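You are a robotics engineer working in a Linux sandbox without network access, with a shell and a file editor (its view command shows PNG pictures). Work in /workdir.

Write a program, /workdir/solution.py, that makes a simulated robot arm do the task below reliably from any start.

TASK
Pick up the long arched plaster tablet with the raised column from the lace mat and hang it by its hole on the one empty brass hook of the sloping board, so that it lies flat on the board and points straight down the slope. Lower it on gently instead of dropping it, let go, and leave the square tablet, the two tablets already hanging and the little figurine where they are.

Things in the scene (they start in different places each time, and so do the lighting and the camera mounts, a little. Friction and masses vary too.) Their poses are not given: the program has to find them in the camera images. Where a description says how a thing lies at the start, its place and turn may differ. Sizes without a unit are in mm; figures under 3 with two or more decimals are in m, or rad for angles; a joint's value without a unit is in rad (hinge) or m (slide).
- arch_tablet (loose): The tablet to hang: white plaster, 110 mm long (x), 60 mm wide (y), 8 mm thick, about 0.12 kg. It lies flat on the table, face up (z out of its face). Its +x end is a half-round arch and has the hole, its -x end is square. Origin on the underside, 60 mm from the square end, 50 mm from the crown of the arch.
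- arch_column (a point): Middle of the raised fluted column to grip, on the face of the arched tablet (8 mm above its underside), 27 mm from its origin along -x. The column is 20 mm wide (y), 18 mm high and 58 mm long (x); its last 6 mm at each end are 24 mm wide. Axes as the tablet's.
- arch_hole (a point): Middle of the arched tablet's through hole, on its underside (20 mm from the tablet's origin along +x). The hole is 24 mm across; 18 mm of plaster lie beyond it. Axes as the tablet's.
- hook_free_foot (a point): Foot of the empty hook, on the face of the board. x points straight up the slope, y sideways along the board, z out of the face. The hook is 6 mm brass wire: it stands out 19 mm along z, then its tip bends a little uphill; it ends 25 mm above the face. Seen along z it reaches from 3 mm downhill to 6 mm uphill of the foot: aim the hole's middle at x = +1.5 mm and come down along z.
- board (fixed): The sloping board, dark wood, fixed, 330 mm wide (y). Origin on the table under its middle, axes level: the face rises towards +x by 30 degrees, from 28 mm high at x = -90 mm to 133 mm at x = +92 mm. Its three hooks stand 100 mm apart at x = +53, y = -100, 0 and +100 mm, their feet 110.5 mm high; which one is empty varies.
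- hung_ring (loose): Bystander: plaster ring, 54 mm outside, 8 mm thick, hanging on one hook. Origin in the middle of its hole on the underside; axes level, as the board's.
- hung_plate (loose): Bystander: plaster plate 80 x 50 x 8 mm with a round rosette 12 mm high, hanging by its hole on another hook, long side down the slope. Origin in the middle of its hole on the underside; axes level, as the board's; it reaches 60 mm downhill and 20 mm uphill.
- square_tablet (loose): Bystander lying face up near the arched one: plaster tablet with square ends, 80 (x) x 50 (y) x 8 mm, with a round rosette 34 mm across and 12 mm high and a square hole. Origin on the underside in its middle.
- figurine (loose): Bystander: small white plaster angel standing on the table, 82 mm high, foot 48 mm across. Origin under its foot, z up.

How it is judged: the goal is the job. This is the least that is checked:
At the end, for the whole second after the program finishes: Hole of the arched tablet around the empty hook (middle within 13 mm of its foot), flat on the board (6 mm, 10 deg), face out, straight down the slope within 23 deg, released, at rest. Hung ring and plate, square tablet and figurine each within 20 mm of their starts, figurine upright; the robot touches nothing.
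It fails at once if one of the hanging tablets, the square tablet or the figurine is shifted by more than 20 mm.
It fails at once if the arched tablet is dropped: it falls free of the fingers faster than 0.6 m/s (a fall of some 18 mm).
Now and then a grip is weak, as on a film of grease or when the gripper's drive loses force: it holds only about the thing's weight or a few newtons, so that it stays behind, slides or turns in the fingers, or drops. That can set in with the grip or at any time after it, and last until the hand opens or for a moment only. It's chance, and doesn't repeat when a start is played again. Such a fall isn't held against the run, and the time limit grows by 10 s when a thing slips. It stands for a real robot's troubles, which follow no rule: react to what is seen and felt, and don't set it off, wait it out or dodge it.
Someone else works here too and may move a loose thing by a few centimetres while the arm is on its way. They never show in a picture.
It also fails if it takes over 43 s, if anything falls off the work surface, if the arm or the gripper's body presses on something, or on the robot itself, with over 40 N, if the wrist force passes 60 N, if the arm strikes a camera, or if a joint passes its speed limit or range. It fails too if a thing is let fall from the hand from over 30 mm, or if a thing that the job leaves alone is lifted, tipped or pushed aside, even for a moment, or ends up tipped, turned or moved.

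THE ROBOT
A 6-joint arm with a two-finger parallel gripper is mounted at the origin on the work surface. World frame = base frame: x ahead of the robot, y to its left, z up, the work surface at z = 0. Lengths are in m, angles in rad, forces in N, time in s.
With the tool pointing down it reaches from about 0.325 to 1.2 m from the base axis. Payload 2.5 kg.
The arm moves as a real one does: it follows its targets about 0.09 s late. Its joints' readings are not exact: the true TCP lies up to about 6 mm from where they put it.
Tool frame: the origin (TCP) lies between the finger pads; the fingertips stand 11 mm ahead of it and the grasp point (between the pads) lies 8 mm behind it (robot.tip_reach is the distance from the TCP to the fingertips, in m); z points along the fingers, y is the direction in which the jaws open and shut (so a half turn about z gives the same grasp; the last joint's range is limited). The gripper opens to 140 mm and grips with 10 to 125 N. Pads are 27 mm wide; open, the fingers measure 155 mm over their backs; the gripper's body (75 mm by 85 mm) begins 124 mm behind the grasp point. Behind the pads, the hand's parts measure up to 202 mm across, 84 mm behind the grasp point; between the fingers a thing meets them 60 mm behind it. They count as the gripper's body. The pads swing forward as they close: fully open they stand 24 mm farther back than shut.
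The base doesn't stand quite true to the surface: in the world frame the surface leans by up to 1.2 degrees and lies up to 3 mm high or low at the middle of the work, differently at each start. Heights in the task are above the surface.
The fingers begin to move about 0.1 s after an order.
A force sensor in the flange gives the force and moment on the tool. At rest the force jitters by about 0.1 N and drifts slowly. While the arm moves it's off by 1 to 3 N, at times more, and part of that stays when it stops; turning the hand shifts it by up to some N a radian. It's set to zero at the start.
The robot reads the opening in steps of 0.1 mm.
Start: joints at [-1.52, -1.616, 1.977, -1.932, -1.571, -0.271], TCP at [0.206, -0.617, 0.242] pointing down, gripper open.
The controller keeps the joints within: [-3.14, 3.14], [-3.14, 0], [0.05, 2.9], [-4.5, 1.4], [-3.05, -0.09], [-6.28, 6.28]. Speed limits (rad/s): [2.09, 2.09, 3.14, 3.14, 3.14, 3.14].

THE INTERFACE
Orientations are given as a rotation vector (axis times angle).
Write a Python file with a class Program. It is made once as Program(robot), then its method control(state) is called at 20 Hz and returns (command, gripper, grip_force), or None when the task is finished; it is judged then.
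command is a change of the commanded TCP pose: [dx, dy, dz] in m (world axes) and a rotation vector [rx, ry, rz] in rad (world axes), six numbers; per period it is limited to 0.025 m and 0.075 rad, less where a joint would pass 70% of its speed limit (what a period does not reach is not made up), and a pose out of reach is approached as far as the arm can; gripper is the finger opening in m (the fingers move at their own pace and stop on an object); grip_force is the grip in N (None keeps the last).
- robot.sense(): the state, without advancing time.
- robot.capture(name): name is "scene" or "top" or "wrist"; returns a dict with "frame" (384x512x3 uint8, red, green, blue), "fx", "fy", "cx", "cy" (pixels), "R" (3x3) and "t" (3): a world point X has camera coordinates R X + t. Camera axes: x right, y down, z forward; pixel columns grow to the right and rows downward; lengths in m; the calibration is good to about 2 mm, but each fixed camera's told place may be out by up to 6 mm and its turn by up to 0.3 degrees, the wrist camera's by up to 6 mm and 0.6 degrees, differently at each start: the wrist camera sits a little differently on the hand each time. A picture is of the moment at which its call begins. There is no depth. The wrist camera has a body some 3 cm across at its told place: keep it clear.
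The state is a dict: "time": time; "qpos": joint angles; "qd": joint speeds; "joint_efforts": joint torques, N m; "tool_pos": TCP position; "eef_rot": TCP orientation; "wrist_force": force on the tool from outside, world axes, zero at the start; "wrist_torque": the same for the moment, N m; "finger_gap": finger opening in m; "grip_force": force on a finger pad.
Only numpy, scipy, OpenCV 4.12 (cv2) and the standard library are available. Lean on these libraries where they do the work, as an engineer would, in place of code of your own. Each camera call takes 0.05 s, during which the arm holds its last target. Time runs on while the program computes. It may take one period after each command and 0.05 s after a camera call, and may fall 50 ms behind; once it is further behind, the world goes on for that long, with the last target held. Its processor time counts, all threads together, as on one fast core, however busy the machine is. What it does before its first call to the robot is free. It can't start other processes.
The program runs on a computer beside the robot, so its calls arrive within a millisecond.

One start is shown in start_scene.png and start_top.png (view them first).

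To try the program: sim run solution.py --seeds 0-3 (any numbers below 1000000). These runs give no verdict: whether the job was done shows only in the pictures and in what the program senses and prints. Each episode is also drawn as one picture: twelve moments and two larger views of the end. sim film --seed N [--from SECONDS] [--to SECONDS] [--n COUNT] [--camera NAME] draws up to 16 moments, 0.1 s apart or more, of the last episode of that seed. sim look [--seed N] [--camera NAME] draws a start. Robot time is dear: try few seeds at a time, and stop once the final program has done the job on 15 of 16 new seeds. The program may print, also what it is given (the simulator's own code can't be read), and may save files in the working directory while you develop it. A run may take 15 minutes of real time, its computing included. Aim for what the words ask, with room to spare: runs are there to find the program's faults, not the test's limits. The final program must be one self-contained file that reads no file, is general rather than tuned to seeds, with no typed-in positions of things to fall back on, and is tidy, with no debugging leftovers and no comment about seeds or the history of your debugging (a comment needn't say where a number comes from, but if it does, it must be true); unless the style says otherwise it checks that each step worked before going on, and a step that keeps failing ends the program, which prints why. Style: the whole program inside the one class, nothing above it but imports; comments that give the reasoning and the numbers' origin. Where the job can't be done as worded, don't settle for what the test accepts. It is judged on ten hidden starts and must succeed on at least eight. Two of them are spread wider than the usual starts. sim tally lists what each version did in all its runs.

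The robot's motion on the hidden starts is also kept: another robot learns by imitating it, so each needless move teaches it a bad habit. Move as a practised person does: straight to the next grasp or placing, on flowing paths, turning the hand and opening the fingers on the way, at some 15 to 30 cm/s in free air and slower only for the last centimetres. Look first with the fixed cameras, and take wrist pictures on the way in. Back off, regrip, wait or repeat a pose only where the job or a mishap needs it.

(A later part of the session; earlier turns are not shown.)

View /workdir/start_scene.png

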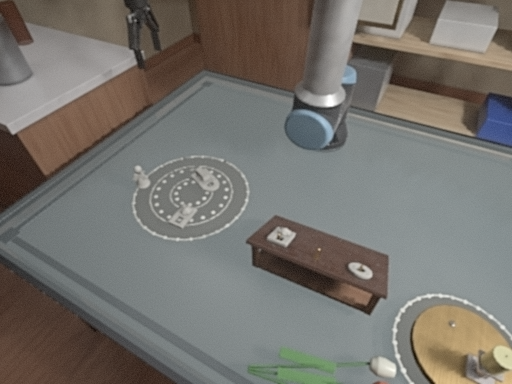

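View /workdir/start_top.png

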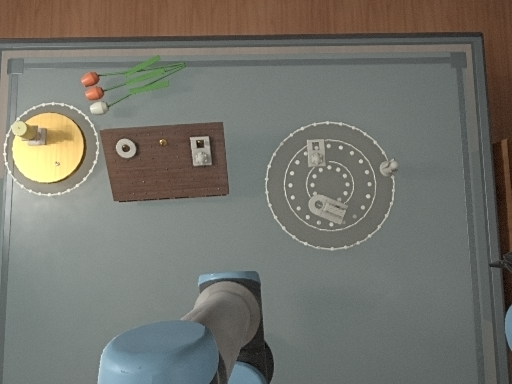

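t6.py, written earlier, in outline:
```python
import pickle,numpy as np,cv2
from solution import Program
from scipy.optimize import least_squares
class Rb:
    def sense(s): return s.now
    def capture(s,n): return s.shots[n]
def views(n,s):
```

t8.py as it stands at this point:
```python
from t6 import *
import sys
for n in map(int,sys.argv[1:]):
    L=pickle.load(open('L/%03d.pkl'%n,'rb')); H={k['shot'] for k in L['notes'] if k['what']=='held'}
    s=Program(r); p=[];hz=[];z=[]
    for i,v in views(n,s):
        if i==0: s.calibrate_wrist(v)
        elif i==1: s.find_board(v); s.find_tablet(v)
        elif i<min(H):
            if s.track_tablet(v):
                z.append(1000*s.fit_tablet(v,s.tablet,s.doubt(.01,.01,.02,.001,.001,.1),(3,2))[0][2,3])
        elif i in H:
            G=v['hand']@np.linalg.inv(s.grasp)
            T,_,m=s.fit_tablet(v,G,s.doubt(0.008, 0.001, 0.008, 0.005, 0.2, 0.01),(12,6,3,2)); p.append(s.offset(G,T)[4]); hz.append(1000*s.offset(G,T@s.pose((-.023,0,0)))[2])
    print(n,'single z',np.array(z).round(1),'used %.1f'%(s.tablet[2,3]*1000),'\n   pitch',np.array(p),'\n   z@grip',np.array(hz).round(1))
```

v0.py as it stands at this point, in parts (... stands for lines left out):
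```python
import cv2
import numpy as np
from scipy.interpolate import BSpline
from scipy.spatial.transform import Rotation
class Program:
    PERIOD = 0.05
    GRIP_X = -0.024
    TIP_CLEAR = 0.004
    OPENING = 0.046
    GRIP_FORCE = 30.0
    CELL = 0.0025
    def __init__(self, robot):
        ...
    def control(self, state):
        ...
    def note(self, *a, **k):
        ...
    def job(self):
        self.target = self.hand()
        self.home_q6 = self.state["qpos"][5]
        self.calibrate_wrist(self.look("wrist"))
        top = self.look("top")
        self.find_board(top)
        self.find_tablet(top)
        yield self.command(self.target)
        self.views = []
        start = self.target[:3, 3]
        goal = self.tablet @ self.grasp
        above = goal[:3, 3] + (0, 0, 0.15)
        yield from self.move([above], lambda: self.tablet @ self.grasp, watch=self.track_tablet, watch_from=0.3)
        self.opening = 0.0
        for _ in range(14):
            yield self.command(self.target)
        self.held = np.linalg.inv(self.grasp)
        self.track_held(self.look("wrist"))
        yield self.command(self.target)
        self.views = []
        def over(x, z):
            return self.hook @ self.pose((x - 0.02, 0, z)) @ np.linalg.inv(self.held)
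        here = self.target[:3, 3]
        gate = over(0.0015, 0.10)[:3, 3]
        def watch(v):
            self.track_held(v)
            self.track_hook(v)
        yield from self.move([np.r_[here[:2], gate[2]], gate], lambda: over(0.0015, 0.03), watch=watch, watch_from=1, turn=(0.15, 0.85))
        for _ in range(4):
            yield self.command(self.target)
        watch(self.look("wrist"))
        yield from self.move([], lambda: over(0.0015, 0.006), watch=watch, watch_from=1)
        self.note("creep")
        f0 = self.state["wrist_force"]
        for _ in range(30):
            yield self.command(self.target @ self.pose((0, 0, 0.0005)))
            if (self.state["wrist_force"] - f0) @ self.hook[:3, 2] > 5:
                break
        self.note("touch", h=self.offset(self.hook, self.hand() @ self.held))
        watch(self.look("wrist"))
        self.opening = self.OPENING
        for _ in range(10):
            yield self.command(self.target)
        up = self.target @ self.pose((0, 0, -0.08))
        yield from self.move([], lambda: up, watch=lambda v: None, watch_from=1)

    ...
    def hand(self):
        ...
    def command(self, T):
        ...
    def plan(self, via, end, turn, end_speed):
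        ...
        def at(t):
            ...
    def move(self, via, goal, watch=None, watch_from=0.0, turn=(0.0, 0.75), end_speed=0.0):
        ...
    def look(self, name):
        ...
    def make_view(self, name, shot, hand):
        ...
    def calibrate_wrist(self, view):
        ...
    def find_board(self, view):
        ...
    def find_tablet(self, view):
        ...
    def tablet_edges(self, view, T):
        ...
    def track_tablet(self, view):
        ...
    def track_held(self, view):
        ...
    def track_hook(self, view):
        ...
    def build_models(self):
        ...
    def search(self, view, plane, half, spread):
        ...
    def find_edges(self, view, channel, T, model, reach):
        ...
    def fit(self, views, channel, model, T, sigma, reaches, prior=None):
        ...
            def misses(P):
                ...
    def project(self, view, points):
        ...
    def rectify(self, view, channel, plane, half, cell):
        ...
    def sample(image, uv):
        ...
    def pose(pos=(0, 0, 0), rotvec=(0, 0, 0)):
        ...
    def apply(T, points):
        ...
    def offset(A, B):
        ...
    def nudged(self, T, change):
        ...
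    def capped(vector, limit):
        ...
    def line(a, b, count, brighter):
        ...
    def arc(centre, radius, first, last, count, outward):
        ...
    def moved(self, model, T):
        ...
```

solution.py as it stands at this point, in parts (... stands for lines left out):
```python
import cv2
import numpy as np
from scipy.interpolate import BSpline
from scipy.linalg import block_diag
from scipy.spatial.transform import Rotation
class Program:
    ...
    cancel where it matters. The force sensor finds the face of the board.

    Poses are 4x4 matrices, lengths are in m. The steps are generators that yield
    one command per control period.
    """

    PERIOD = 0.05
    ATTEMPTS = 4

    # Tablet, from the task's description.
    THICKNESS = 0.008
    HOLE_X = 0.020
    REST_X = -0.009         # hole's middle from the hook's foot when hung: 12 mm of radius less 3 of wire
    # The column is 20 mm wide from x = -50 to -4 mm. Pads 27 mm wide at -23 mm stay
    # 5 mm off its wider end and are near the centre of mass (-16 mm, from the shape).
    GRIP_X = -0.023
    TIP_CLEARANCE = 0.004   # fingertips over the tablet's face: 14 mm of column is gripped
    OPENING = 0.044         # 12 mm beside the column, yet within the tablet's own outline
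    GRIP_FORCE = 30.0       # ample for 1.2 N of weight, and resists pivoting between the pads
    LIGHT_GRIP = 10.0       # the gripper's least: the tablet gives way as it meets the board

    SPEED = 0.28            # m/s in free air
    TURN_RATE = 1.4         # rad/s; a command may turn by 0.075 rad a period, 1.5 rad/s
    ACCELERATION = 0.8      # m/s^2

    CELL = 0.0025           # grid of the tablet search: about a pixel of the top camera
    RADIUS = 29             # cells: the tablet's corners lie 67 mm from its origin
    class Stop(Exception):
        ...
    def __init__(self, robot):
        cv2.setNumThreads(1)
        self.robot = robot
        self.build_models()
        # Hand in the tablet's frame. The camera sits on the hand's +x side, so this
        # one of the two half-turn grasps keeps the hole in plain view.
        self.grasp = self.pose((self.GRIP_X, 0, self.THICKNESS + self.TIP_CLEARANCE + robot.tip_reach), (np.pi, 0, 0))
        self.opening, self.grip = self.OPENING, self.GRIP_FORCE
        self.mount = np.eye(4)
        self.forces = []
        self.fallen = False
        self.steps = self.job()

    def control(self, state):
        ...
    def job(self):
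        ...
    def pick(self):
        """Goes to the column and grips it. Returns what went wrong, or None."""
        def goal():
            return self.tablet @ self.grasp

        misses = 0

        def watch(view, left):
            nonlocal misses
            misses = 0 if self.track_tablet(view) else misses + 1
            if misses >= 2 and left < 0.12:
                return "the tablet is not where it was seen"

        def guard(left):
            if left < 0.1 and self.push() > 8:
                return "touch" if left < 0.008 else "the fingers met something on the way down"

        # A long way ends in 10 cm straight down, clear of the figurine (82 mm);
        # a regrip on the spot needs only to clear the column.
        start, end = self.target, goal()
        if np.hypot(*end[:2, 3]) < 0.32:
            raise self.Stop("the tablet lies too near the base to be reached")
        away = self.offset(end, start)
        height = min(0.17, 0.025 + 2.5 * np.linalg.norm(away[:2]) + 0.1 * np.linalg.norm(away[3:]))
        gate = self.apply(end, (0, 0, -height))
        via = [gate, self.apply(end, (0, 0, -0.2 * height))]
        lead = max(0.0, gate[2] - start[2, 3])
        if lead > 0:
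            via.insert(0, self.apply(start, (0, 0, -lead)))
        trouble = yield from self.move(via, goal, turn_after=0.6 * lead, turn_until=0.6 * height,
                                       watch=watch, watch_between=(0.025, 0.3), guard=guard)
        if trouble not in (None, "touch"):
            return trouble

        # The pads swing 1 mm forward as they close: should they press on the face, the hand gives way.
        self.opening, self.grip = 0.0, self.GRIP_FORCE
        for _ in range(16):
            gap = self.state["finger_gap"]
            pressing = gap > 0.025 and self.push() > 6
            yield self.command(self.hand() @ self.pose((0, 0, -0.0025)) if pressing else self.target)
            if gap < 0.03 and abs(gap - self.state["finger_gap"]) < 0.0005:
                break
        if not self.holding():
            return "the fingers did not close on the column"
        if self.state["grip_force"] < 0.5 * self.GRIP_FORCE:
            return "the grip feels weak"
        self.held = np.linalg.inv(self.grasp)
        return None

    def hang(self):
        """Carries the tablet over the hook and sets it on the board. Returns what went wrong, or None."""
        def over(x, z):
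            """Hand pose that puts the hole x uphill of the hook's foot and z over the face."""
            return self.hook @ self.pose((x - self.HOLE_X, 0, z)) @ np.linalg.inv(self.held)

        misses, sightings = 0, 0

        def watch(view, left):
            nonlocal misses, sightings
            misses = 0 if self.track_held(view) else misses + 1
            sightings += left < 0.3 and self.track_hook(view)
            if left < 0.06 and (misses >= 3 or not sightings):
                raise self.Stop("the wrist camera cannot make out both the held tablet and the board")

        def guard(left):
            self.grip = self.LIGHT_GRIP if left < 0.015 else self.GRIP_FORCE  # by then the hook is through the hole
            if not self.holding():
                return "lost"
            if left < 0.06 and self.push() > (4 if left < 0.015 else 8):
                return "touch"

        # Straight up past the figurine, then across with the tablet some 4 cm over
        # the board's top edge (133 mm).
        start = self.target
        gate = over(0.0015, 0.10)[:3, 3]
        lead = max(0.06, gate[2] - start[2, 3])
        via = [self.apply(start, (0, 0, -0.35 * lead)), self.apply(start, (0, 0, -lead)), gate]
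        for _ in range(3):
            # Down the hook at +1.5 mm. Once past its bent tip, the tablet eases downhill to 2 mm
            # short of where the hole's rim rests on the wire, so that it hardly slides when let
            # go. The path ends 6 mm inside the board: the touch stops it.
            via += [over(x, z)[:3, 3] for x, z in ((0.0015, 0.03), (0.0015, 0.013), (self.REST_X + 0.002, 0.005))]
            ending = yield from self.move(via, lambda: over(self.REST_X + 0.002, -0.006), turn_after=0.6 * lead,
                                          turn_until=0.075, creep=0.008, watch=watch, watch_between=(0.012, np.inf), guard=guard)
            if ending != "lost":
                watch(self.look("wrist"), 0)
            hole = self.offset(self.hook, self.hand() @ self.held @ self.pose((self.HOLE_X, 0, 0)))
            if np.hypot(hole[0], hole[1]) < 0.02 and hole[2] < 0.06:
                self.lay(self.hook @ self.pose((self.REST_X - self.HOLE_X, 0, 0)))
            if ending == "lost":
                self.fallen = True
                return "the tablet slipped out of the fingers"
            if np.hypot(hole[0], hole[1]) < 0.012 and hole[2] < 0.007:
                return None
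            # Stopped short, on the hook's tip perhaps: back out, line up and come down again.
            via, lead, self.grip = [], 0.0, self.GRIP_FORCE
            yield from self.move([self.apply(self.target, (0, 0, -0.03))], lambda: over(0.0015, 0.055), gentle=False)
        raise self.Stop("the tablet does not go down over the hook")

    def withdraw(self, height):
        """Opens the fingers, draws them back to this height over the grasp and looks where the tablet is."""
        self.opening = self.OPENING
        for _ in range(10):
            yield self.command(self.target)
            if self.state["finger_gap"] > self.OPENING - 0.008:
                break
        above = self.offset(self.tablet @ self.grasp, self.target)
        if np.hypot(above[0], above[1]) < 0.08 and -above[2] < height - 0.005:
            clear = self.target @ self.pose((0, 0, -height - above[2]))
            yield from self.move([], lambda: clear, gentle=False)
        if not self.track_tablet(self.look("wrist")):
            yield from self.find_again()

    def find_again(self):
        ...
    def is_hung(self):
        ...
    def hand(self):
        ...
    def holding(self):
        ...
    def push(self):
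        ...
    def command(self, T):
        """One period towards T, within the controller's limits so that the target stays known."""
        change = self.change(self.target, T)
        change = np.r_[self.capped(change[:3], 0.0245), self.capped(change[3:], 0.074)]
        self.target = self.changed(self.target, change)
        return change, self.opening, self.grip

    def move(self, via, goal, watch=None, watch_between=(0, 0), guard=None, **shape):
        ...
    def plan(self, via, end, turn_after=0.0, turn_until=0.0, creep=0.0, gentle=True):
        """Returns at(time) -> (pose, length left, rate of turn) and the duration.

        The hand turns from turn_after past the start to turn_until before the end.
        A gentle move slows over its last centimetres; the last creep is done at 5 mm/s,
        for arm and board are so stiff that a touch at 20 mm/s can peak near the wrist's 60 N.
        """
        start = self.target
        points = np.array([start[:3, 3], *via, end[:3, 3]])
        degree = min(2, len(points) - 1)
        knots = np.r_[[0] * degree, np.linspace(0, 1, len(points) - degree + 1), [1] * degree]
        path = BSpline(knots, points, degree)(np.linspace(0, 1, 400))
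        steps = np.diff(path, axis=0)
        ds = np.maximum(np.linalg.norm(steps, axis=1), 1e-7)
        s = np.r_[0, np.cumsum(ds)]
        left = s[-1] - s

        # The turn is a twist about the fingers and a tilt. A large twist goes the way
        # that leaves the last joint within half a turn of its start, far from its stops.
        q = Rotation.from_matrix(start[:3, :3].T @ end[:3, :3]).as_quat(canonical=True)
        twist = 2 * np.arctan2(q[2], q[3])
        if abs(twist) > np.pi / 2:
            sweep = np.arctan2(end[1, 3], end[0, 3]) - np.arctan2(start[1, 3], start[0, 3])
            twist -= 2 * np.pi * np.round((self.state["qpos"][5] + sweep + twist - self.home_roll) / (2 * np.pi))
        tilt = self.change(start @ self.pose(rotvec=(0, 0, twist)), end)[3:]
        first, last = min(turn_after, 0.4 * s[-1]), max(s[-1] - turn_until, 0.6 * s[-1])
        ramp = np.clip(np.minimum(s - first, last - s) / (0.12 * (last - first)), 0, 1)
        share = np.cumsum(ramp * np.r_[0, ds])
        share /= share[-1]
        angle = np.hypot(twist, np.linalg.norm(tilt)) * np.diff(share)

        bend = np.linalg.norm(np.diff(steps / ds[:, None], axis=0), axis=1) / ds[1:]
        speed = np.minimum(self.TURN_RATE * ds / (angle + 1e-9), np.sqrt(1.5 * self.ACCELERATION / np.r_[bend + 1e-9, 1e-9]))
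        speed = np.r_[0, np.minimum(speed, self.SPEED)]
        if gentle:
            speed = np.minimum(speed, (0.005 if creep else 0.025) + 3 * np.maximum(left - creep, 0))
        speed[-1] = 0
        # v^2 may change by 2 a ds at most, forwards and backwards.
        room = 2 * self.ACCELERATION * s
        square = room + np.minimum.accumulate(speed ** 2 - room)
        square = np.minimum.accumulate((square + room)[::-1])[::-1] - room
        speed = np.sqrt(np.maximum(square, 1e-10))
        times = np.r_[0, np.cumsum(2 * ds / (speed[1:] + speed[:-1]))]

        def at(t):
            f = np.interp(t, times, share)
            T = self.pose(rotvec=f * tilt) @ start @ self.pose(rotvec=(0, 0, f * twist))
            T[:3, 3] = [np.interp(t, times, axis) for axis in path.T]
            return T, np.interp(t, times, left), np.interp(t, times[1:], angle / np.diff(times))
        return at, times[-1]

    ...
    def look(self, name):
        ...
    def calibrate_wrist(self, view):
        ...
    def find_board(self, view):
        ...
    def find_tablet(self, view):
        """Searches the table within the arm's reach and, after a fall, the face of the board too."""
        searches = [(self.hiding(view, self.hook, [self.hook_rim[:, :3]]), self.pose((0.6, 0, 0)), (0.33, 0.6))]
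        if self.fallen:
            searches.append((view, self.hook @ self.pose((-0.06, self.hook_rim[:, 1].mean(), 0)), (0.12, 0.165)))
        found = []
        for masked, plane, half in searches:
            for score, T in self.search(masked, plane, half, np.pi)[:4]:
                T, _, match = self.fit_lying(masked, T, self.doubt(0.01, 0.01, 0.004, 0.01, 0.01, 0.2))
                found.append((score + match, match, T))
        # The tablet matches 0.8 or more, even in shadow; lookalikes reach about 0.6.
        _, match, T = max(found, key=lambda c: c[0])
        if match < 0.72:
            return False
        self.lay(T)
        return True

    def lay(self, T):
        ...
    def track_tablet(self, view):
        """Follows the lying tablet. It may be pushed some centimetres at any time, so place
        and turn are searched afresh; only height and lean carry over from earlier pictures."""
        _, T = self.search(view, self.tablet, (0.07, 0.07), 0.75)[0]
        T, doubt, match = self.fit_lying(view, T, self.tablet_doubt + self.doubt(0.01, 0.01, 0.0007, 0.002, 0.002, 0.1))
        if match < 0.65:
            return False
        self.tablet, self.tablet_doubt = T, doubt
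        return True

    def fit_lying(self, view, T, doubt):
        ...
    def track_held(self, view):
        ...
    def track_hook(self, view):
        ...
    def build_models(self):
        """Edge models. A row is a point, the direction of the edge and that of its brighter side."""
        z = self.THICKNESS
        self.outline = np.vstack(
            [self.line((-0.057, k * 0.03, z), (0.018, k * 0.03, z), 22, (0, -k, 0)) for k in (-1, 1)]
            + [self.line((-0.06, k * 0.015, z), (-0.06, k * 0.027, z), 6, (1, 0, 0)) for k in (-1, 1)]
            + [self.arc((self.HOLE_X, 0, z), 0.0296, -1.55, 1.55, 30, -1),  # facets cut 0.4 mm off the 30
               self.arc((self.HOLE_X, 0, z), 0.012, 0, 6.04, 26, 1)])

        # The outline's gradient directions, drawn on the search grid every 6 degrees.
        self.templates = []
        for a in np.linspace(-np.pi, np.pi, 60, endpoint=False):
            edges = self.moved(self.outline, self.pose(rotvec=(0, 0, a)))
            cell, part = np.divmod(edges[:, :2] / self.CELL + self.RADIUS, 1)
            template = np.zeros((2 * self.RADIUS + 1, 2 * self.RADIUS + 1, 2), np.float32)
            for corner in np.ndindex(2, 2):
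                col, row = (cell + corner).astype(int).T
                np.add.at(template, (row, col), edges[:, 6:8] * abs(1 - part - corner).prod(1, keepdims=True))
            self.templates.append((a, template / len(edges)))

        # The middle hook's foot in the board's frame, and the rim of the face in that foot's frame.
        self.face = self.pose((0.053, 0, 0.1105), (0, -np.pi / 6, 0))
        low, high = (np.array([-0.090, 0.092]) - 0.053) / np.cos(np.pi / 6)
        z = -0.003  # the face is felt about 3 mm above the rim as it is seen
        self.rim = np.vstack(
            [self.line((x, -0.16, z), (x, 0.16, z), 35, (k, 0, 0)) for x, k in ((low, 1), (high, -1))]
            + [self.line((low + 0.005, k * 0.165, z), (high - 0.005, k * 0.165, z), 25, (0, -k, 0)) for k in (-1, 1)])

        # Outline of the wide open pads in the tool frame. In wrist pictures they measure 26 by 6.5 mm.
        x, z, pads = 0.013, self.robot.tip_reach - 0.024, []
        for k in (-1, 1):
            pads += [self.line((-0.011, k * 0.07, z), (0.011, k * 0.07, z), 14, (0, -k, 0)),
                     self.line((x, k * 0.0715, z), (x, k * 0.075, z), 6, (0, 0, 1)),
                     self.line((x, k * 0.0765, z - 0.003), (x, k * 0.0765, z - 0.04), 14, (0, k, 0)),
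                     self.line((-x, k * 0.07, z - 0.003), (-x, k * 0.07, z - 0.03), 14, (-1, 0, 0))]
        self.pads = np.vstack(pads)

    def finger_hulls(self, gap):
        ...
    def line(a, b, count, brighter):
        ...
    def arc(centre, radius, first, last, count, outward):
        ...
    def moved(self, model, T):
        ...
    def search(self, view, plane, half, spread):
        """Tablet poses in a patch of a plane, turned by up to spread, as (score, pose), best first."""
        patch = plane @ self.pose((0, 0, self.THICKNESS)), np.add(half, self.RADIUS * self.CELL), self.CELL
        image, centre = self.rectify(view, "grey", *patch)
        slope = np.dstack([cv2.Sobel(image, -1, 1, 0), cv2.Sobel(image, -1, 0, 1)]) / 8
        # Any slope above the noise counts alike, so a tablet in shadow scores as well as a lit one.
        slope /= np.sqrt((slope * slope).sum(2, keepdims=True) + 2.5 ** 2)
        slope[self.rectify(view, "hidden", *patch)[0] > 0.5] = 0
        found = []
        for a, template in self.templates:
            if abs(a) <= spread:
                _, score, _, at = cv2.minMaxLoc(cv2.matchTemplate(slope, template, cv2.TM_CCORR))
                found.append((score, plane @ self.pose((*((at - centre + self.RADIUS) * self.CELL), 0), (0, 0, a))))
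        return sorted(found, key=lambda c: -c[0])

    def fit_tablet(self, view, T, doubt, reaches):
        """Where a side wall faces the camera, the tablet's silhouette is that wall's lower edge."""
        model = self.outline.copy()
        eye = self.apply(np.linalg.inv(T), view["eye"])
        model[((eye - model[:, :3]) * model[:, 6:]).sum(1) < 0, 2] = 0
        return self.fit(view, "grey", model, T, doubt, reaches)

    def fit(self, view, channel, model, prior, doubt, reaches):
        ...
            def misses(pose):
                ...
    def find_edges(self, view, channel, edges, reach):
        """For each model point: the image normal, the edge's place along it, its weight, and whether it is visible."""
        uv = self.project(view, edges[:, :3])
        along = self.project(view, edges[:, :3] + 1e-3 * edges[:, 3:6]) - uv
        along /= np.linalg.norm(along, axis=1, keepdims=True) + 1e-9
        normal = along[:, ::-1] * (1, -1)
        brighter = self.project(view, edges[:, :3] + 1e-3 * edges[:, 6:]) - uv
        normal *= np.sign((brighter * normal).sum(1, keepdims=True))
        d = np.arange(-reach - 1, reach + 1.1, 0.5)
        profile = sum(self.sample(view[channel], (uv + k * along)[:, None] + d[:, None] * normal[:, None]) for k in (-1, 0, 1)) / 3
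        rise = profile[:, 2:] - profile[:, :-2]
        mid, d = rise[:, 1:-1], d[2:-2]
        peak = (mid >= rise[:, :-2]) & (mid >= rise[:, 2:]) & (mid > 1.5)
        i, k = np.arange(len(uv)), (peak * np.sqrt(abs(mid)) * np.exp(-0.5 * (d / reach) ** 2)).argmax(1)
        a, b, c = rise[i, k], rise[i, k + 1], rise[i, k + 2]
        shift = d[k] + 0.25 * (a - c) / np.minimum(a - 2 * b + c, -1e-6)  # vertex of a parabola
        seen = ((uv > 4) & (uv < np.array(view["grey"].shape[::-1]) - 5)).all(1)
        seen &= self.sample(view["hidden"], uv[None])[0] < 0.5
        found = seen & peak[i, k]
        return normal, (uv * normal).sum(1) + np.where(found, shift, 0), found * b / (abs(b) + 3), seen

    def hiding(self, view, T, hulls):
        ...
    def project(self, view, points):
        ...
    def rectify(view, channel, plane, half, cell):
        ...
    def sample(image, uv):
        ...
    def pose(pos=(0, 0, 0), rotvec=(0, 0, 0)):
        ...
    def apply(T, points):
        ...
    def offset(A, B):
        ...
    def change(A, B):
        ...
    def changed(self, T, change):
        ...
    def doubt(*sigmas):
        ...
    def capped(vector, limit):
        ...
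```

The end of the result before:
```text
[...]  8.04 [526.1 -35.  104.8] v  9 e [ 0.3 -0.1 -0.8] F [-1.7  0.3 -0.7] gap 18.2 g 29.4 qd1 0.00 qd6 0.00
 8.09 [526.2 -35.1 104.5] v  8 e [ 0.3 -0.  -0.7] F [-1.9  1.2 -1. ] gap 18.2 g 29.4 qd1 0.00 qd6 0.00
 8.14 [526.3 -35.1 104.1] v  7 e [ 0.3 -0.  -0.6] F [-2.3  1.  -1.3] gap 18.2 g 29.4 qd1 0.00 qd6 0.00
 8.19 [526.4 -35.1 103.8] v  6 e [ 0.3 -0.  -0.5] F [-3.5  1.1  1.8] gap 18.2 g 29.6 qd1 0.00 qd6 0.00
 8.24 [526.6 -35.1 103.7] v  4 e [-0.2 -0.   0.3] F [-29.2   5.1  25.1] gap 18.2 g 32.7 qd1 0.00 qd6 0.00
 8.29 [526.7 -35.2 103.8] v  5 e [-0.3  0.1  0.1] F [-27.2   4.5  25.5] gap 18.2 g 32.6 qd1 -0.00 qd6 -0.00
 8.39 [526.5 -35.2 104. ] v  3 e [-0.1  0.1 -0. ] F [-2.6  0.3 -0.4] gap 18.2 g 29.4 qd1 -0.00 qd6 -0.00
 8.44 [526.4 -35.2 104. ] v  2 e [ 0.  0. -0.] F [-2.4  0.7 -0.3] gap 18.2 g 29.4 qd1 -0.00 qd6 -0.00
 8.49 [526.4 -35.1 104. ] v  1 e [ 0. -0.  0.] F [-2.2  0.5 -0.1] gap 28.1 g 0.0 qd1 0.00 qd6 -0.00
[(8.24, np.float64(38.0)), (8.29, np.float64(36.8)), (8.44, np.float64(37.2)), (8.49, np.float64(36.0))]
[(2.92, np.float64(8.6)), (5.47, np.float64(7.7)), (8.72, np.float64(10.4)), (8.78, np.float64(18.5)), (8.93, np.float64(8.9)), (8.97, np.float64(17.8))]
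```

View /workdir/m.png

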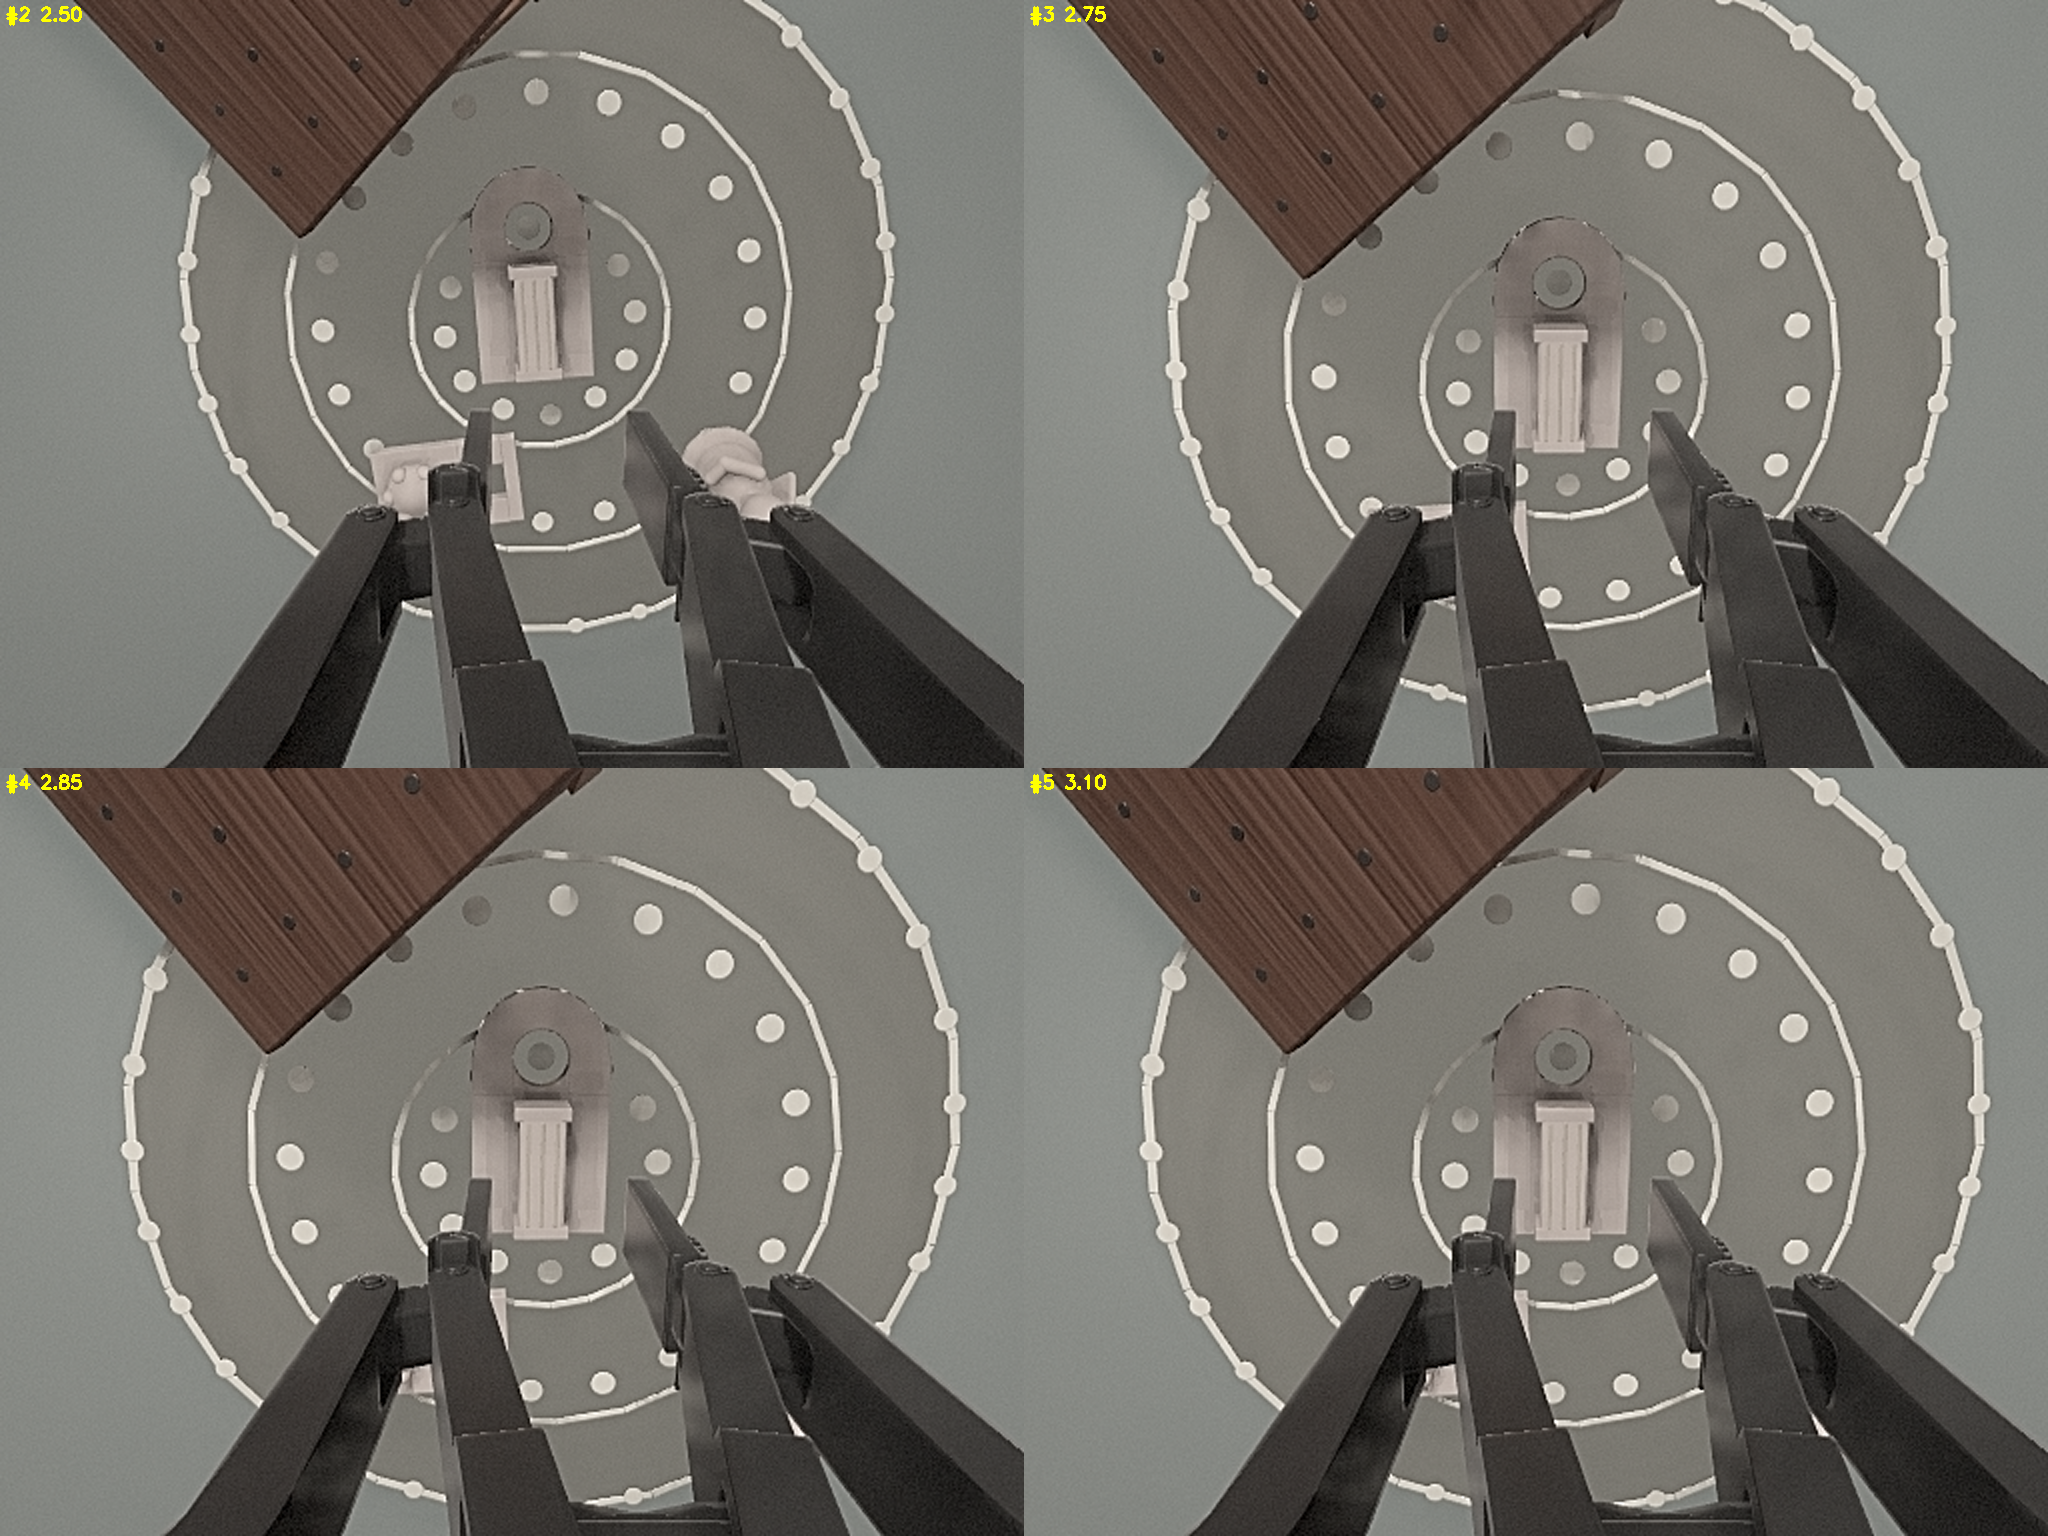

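```bash
cd /workdir; cp solution.py v1.py; python3 - <<'E'
s=open('solution.py').read()
def rep(a,b):
    global s
    assert s.count(a)==1,a
    s=s.replace(a,b)
rep("""        profile = sum(self.sample(view[channel], (uv + k * along)[:, None] + d[:, None] * normal[:, None]) for k in (-1, 0, 1)) / 3
        rise = profile[:, 2:] - profile[:, :-2]
""","""
        def rise_in(name):
            profile = sum(self.sample(view[name], (uv + k * along)[:, None] + d[:, None] * normal[:, None]) for k in (-1, 0, 1)) / 3
            return profile[:, 2:] - profile[:, :-2]

        if channel == "plaster":
            # Lit plaster is brighter than what is behind it; in deep shadow it may be darker or differ only in tint.
            grey = rise_in("grey")
            rise = np.hypot(np.maximum(grey, -self.A * grey), self.B * rise_in("red"))
        else:
            rise = rise_in(channel)
""")
rep('return self.fit(view, "grey", model, T, doubt, reaches)','return self.fit(view, "plaster", model, T, doubt, reaches)')
rep("""        image, centre = self.rectify(view, "grey", *patch)
        slope = np.dstack([cv2.Sobel(image, -1, 1, 0), cv2.Sobel(image, -1, 0, 1)]) / 8
        # Any slope above the noise counts alike, so a tablet in shadow scores as well as a lit one.
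        slope /= np.sqrt((slope * slope).sum(2, keepdims=True) + 2.5 ** 2)
        slope[self.rectify(view, "hidden", *patch)[0] > 0.5] = 0
""","""        hidden, centre = self.rectify(view, "hidden", *patch)
        # Gradients as complex numbers. Squaring drops their sign, which a shadow can reverse, and
        # any gradient above the noise counts alike, so a shaded tablet scores like a lit one.
        images = [self.rectify(view, name, *patch)[0] for name in ("grey", "red")]
        grey, red = ((cv2.Sobel(image, -1, 1, 0) + 1j * cv2.Sobel(image, -1, 0, 1)) / 8 for image in images)
        red = red * self.C
        field = (hidden < 0.5) * (grey ** 2 + red ** 2) / (abs(grey) ** 2 + abs(red) ** 2 + self.N ** 2)
        slope = np.dstack([field.real, field.imag]).astype(np.float32)
""")
rep("""            for corner in np.ndindex(2, 2):
""","""            x, y = edges[:, 6:8].T
            for corner in np.ndindex(2, 2):
""")
rep("edges[:, 6:8] * abs(","np.c_[x * x - y * y, 2 * x * y] * abs(")
rep("    ATTEMPTS = 4\n","    ATTEMPTS = 4\n    A=.5;B=1;C=1.5;N=2.\n")
open('solution.py','w').write(s)
E
cat > t10.py <<'E'
from t6 import *
import v1,sys
data=[]
for n in (12,14,17,22,23,24,25,26,27,28):
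    L=pickle.load(open('L/%03d.pkl'%n,'rb')); H=min([k['shot'] for k in L['notes'] if k['what']=='held']+[14]); s=v1.Program(r); V=[]
    for i,v in views(n,s):
        if i==0: s.calibrate_wrist(v)
        elif i==1: s.find_board(v); s.find_tablet(v); V.append((i,v,s.tablet))
        elif i<H and L['shots'][i]['name']=='wrist':
            if s.track_tablet(v) or n==28: V.append((i,v,s.tablet))
    if n==28: V=[(i,v,s.tablet if i>1 else T) for i,v,T in V]
    data.append((n,V,s.hook,s.hook_rim))
def ev(s,tag):
    out=[]
    for n,V,hook,rim in data:
        for i,v,T in V:
            D=s.doubt(.01,.01,.004,.01,.01,.2); v=s.hiding(v,hook,[rim[:,:3]])
            sc,T1=s.search(v,T,(.07,.07),.75)[0]; T2,_,m=s.fit_lying(v,T1,D)
            w=s.hiding(v,T,[s.outline[:,:3]]); c=s.search(w,T,(.2,.2),4)[:2]
            e=s.offset(T,T2)
            out.append((n,i,sc,m,np.hypot(e[0],e[1])*1000,e[2]*1000,c[0][0],max(s.fit_lying(w,x[1],D)[2] for x in c)))
    o=np.array(out); h=(o[:,0]==28); top=o[:,1]==1
    print(tag,'\n hard score',o[h,2],'\n hard match',o[h,3],'\n err',o[h,4].round(1),'dz',o[h,5].round(1),'\n rest min score %.2f match %.2f maxerr %.1f dz %.1f+-%.1f'%(o[~h,2].min(),o[~h,3].min(),o[~h,4].max(),o[~h&~top,5].mean(),o[~h&~top,5].std()),'| false wrist %.2f %.2f top %.2f %.2f'%(*o[~top,6:].max(0),*o[top,6:].max(0)),'top margin %.2f'%(o[top,2]-o[top,6]).min())
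ev(v1.Program(r),'old')
for A,B,C,N in ((.5,1,1.5,2.),(.5,2,2.5,2.),(.3,1,1.5,1.),(.7,1.5,0,2.)):
    s=Program(r); s.A,s.B,s.C,s.N=A,B,C,N; ev(s,(A,B,C,N))
E
python3 t10.py
```

```text
old 
 hard score [0.75 0.38 0.36 0.32 0.29 0.63 0.62 0.56 0.49 0.43 0.32 0.27] 
 hard match [0.89 0.52 0.44 0.47 0.38 0.96 0.96 0.92 0.89 0.51 0.33 0.32] 
 err [ 0.1 12.2 10.5  7.1 11.   0.6  0.4  0.5  0.1 10.7 18.9 18.6] dz [-0.3 -0.8 -0.3 -0.3 -1.1 -0.3 -0.1 -0.1 -0.4 -0.5 -2.4  0.6] 
 rest min score 0.36 match 0.59 maxerr 14.1 dz -0.1+-0.7 | false wrist 0.67 0.54 top 0.73 0.68 top margin 0.15
(0.5, 1, 1.5, 2.0) 
 hard score [0.69 0.67 0.58 0.53 0.59 0.67 0.67 0.64 0.65 0.61 0.58 0.54] 
 hard match [0.96 0.86 0.89 0.92 0.89 0.99 0.99 0.92 0.81 0.88 0.91 0.9 ] 
 err [0.3 0.5 0.5 0.6 0.4 0.4 0.3 0.4 0.3 0.7 1.5 0.4] dz [-0.4 -0.5 -1.4 -1.9 -2.2  0.2  0.2 -0.  -1.4 -0.2 -6.9 -2.1] 
 rest min score 0.35 match 0.59 maxerr 14.3 dz -0.7+-1.3 | false wrist 0.52 0.61 top 0.56 0.73 top margin 0.19
(0.5, 2, 2.5, 2.0) 
 hard score [0.73 0.77 0.68 0.62 0.68 0.75 0.74 0.73 0.75 0.71 0.66 0.61] 
 hard match [0.96 0.94 0.94 0.97 0.92 1.   0.99 0.94 0.85 0.93 0.97 0.91] 
 err [0.2 0.5 0.5 0.6 0.5 0.3 0.3 0.3 0.3 0.7 1.4 0.9] dz [-0.4 -0.9 -1.2 -2.1 -2.3 -0.   0.2 -0.  -1.5 -0.7 -6.9 -4.2] 
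 rest min score 0.35 match 0.60 maxerr 14.6 dz -0.7+-1.3 | false wrist 0.51 0.61 top 0.57 0.72 top margin 0.21
(0.3, 1, 1.5, 1.0) 
 hard score [0.75 0.73 0.63 0.58 0.63 0.74 0.73 0.71 0.71 0.67 0.61 0.58] 
 hard match [0.96 0.79 0.74 0.84 0.81 0.98 0.98 0.94 0.9  0.83 0.81 0.82] 
 err [0.2 0.5 0.5 0.7 0.5 0.4 0.3 0.5 0.1 0.5 0.8 0.4] dz [-0.4 -0.  -1.5 -1.3 -1.6 -0.5 -0.2  0.  -1.  -0.5 -3.2 -2.3] 
 rest min score 0.37 match 0.62 maxerr 11.7 dz -0.2+-0.8 | false wrist 0.51 0.53 top 0.60 0.65 top margin 0.19
(0.7, 1.5, 0, 2.0) 
 hard score [0.66 0.49 0.42 0.4  0.44 0.59 0.58 0.52 0.53 0.46 0.4  0.4 ] 
 hard match [0.96 0.96 0.92 0.96 0.93 0.95 0.92 0.91 0.86 0.94 0.93 0.98] 
 err [0.3 0.5 0.5 0.6 0.5 0.5 0.6 0.8 0.6 0.7 0.4 0.8] dz [-0.5 -1.1 -1.4 -3.1 -2.1  0.   0.3  1.2 -0.8 -0.6 -4.  -4.1] 
 rest min score 0.35 match 0.60 maxerr 14.5 dz -0.9+-1.6 | false wrist 0.52 0.63 top 0.56 0.79 top margin 0.18
```

```bash
cd /workdir; python3 - <<'E'
s=open('solution.py').read()
def rep(a,b):
    global s
    assert s.count(a)==1,a
    s=s.replace(a,b)
rep("    A=.5;B=1;C=1.5;N=2.\n","")
rep("-self.A * grey), self.B * rise_in","-0.35 * grey), 1.5 * rise_in")
rep("        red = red * self.C\n","")
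rep("""images = [self.rectify(view, name, *patch)[0] for name in ("grey", "red")]""","""images = [gain * self.rectify(view, name, *patch)[0] for name, gain in (("grey", 1), ("red", 2.5))]""")
rep("self.N ** 2","1.5 ** 2")
rep("        slope = np.dstack([field.real, field.imag]).astype(np.float32)\n","        field = np.dstack([field.real, field.imag]).astype(np.float32)\n")
rep("cv2.matchTemplate(slope, template","cv2.matchTemplate(field, template")
rep("# The outline's gradient directions, drawn","# The outline's gradient directions, squared as in search(), drawn")
rep("GRIP_FORCE = 30.0       # ample for 1.2 N of weight, and resists pivoting between the pads\n    LIGHT_GRIP = 10.0       # the gripper's least: the tablet gives way as it meets the board",
"GRIP_FORCE = 25.0       # ample for 1.2 N of weight, yet the tablet can pivot as it meets the board")
rep("self.opening, self.grip = self.OPENING, self.GRIP_FORCE","self.opening = self.OPENING")
rep("self.opening, self.grip = 0.0, self.GRIP_FORCE","self.opening = 0.0")
rep("return change, self.opening, self.grip","return change, self.opening, self.GRIP_FORCE")
rep("            self.grip = self.LIGHT_GRIP if left < 0.015 else self.GRIP_FORCE  # by then the hook is through the hole\n","")
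rep("via, lead, self.grip = [], 0.0, self.GRIP_FORCE","via, lead = [], 0.0")
rep("""        def over(x, z):
            \"\"\"Hand pose that puts the hole x uphill of the hook's foot and z over the face.\"\"\"
            return self.hook @ self.pose((x - self.HOLE_X, 0, z)) @ np.linalg.inv(self.held)
""","""        # Landing dead flat, the tablet would make a rigid strut between arm and board. So
        # the square end (x = -60 mm) leads by 2 degrees: it pivots and the touch is soft.
        heel_first = self.pose((-0.06, 0, 0), (0, -0.035, 0)) @ self.pose((0.06, 0, 0))

        def over(x, z):
            \"\"\"Hand pose that puts the hole x uphill of the hook's foot and the tablet z over the face.\"\"\"
            return self.hook @ self.pose((x - self.HOLE_X, 0, z)) @ heel_first @ np.linalg.inv(self.held)
""")
rep("((0.0015, 0.03), (0.0015, 0.013), (self.REST_X + 0.002, 0.005))","((0.0015, 0.028), (0.0015, 0.012), (self.REST_X + 0.002, 0.005))")
rep("hole[2] < 0.007","hole[2] < 0.009")
rep("creep=0.008","creep=0.0085")
rep("(0.005 if creep else 0.025) + 3 *","(0.005 if creep else 0.018) + 3.2 *")
rep("""        # The tablet matches 0.8 or more, even in shadow; lookalikes reach about 0.6.
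""","""        # The tablet matches 0.8 or more, even in shadow; lookalikes reach about 0.7.
""")
rep("if match < 0.72:","if match < 0.76:")
rep("        if match < 0.65:\n","        if match < 0.68:\n")
open('solution.py','w').write(s)
E
sed -i '/^for A,B/,$d' t10.py; sed -i "s/^ev(v1.*/ev(Program(r),'new')/; s/^    o=np.array(out);/    o=np.array(out); print(o[(o[:,4]>3)|(o[:,3]<.8)]);/" t10.py; python3 t10.py; python3 t9.py | sed -n '1,8p'; python3 t8.py 11 12 13 14 15 16 17 18 22 23 24 25 26 27
```

```text
[[17.    2.    0.82  0.77  0.09 -0.47  0.43  0.3 ]
 [22.    3.    0.35  0.57 14.45  1.55  0.45  0.42]
 [24.    3.    0.55  0.96  9.77 -0.68  0.48  0.48]
 [24.    4.    0.75  0.99 11.72 -0.15  0.45  0.29]
 [27.    4.    0.59  0.64  5.65  1.57  0.47  0.16]]
new 
 hard score [0.76 0.79 0.69 0.64 0.69 0.77 0.77 0.76 0.77 0.73 0.68 0.62] 
 hard match [0.96 0.88 0.92 0.93 0.91 0.98 0.98 0.98 0.85 0.92 0.88 0.89] 
 err [0.3 0.5 0.5 0.6 0.5 0.4 0.4 0.4 0.2 0.6 0.7 1.1] dz [-0.4 -0.4 -1.1 -1.8 -1.8 -0.4 -0.3  0.2 -1.2 -0.2 -3.2 -4.5] 
 rest min score 0.35 match 0.57 maxerr 14.5 dz -0.2+-0.8 | false wrist 0.51 0.54 top 0.59 0.71 top margin 0.20
60
[ 100.      0.59    0.84 -260.28   60.34  344.3  -386.17  493.43 -107.85    0.37   20.31    0.67]
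[159.     1.     1.   231.13 416.16 634.08 -80.81 708.32 316.32   0.62  34.57   5.37]
[[ 142.      1.      0.84  -68.67   74.26  453.   -179.88  520.56  101.52    0.43   30.32    4.06]
 [ 126.      1.      0.85 -177.21  332.92  422.76 -315.61  501.7   316.32    0.52   28.79    2.95]
 [ 141.      1.      0.87 -114.11  341.81  344.3  -350.84  575.82   49.29    0.48   29.27    5.  ]
 [ 102.      0.85    0.88    6.59  232.2   477.74 -269.95  556.71  246.46    0.46   28.09    4.  ]
 [ 150.      0.99    0.91  -16.44   68.61  586.5  -192.15  673.76  -42.69    0.47   24.52    2.68]]
11 single z [-0.7 -2.3 -3.3 -3.6 -3. ] used -2.9 
   pitch [0.02 0.02 0.04 0.07 0.08 0.04 0.05 0.02 0.   0.02 0.02 0.01 0.03 0.02 0.02 0.02] 
   z@grip [ 0.2  0.1  1.3  2.7  3.   0.8  1.8  0.4 -0.8 -1.4 -1.2 -0.5  0.2 -1.1 -0.5  0.2]
12 single z [-0.5  3.6  1.2  0.8] used 1.1 
   pitch [ 0.   -0.01  0.01  0.01  0.01  0.02  0.01  0.01] 
   z@grip [-1.3 -1.4 -1.1 -4.6 -3.3 -3.3 -3.6 -3.2]
13 single z [-3.  -5.4 -7.  -7.5 -7. ] used -6.6 
   pitch [ 0.02  0.01  0.    0.03  0.02  0.01 -0.    0.02 -0.01  0.01  0.01  0.   -0.  ] 
   z@grip [0.7 1.9 1.6 2.  2.1 0.9 0.3 0.1 0.7 1.4 1.  0.8 1.4]
14 single z [ 0.3 -3.  -4.3 -4.1 -2.5] used -2.2 
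   pitch [0.01 0.06 0.08 0.05 0.04 0.05 0.06 0.06 0.05] 
   z@grip [ 2.3  1.2  1.6 -2.8 -2.8 -2.5 -2.2 -2.3 -2.3]
15 single z [0.8 1.4 1.4] used 1.3 
   pitch [ 0.01  0.01 -0.    0.01  0.    0.02  0.02  0.01  0.03  0.  ] 
   z@grip [ 0.2  0.1  0.2  0.3 -0.1  0.6  0.2  0.1  1.   0.5]
16 single z [-3.  -5.2 -3.9 -2.9 -3.3] used -3.1 
   pitch [0.02 0.02 0.   0.01 0.01 0.02 0.02 0.01 0.   0.01] 
   z@grip [ 0.6 -0.   1.6 -0.5  0.1  0.7  0.7  0.3  0.5  0.6]
17 single z [-4.1 -5.5 -5.1] used -4.5 
   pitch [0.04 0.05 0.05 0.06 0.05 0.06 0.07 0.07 0.07] 
   z@grip [ 1.1 -0.8 -1.2 -2.2 -1.7 -1.1 -1.1 -1.2 -1.3]
18 single z [-2.4 -2.8 -2.3] used -2.3 
   pitch [ 0.03 -0.   -0.01 -0.01 -0.   -0.01 -0.    0.01 -0.01 -0.01  0.    0.01  0.    0.01] 
   z@grip [1.3 1.2 1.2 1.1 1.4 0.2 0.9 2.5 0.2 0.6 1.1 1.3 1.  1.5]
22 single z [6.7 7.8 6.4 5.4] used 5.9 
   pitch [ 0.02  0.01  0.02 -0.    0.01  0.    0.01  0.03] 
   z@grip [-1.5 -1.  -2.6 -4.2 -3.5 -4.5 -3.8 -3.4]
23 single z [ 1.3  0.7 -0.4 -0.2] used 0.7 
   pitch [0.04 0.05 0.05 0.02 0.04 0.03 0.03 0.03] 
   z@grip [ 0.9  0.4 -0.2 -2.3 -1.9 -2.2 -2.2 -1.7]
24 single z [-2.  -0.2  0.8 -0.5 -1.2 -1.6] used -0.9 
   pitch [0.01 0.02 0.   0.01 0.02 0.01 0.02 0.03 0.02] 
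   z@grip [-0.5 -0.5 -1.3 -1.6 -1.4 -1.8 -1.4 -1.1 -0.6]
25 single z [ 0.6 -3.  -0.9] used -1.0 
   pitch [ 0.05  0.08  0.03  0.02  0.02  0.04  0.02  0.01  0.02  0.02  0.02 -0.  ] 
   z@grip [ 1.6 -2.1 -3.2 -3.2 -3.1 -2.6 -3.8 -3.8 -3.6 -3.5 -3.3 -3. ]
26 single z [4.4 1.9 0.4 0.7] used 1.3 
   pitch [0.01 0.02 0.03 0.04 0.01 0.02 0.02 0.02 0.01] 
   z@grip [-0.4 -0.5 -0.9 -0.9 -1.9 -1.7 -2.4 -2.  -1.6]
27 single z [-5.4 -4.7] used -4.8 
   pitch [0.03 0.02 0.03 0.03 0.06 0.04 0.02 0.03 0.02 0.02 0.02 0.02 0.02 0.02 0.02 0.02] 
   z@grip [1.3 0.8 1.2 1.3 1.7 1.9 0.  1.1 0.7 0.8 0.4 0.7 0.4 0.5 0.7 1.6]
```

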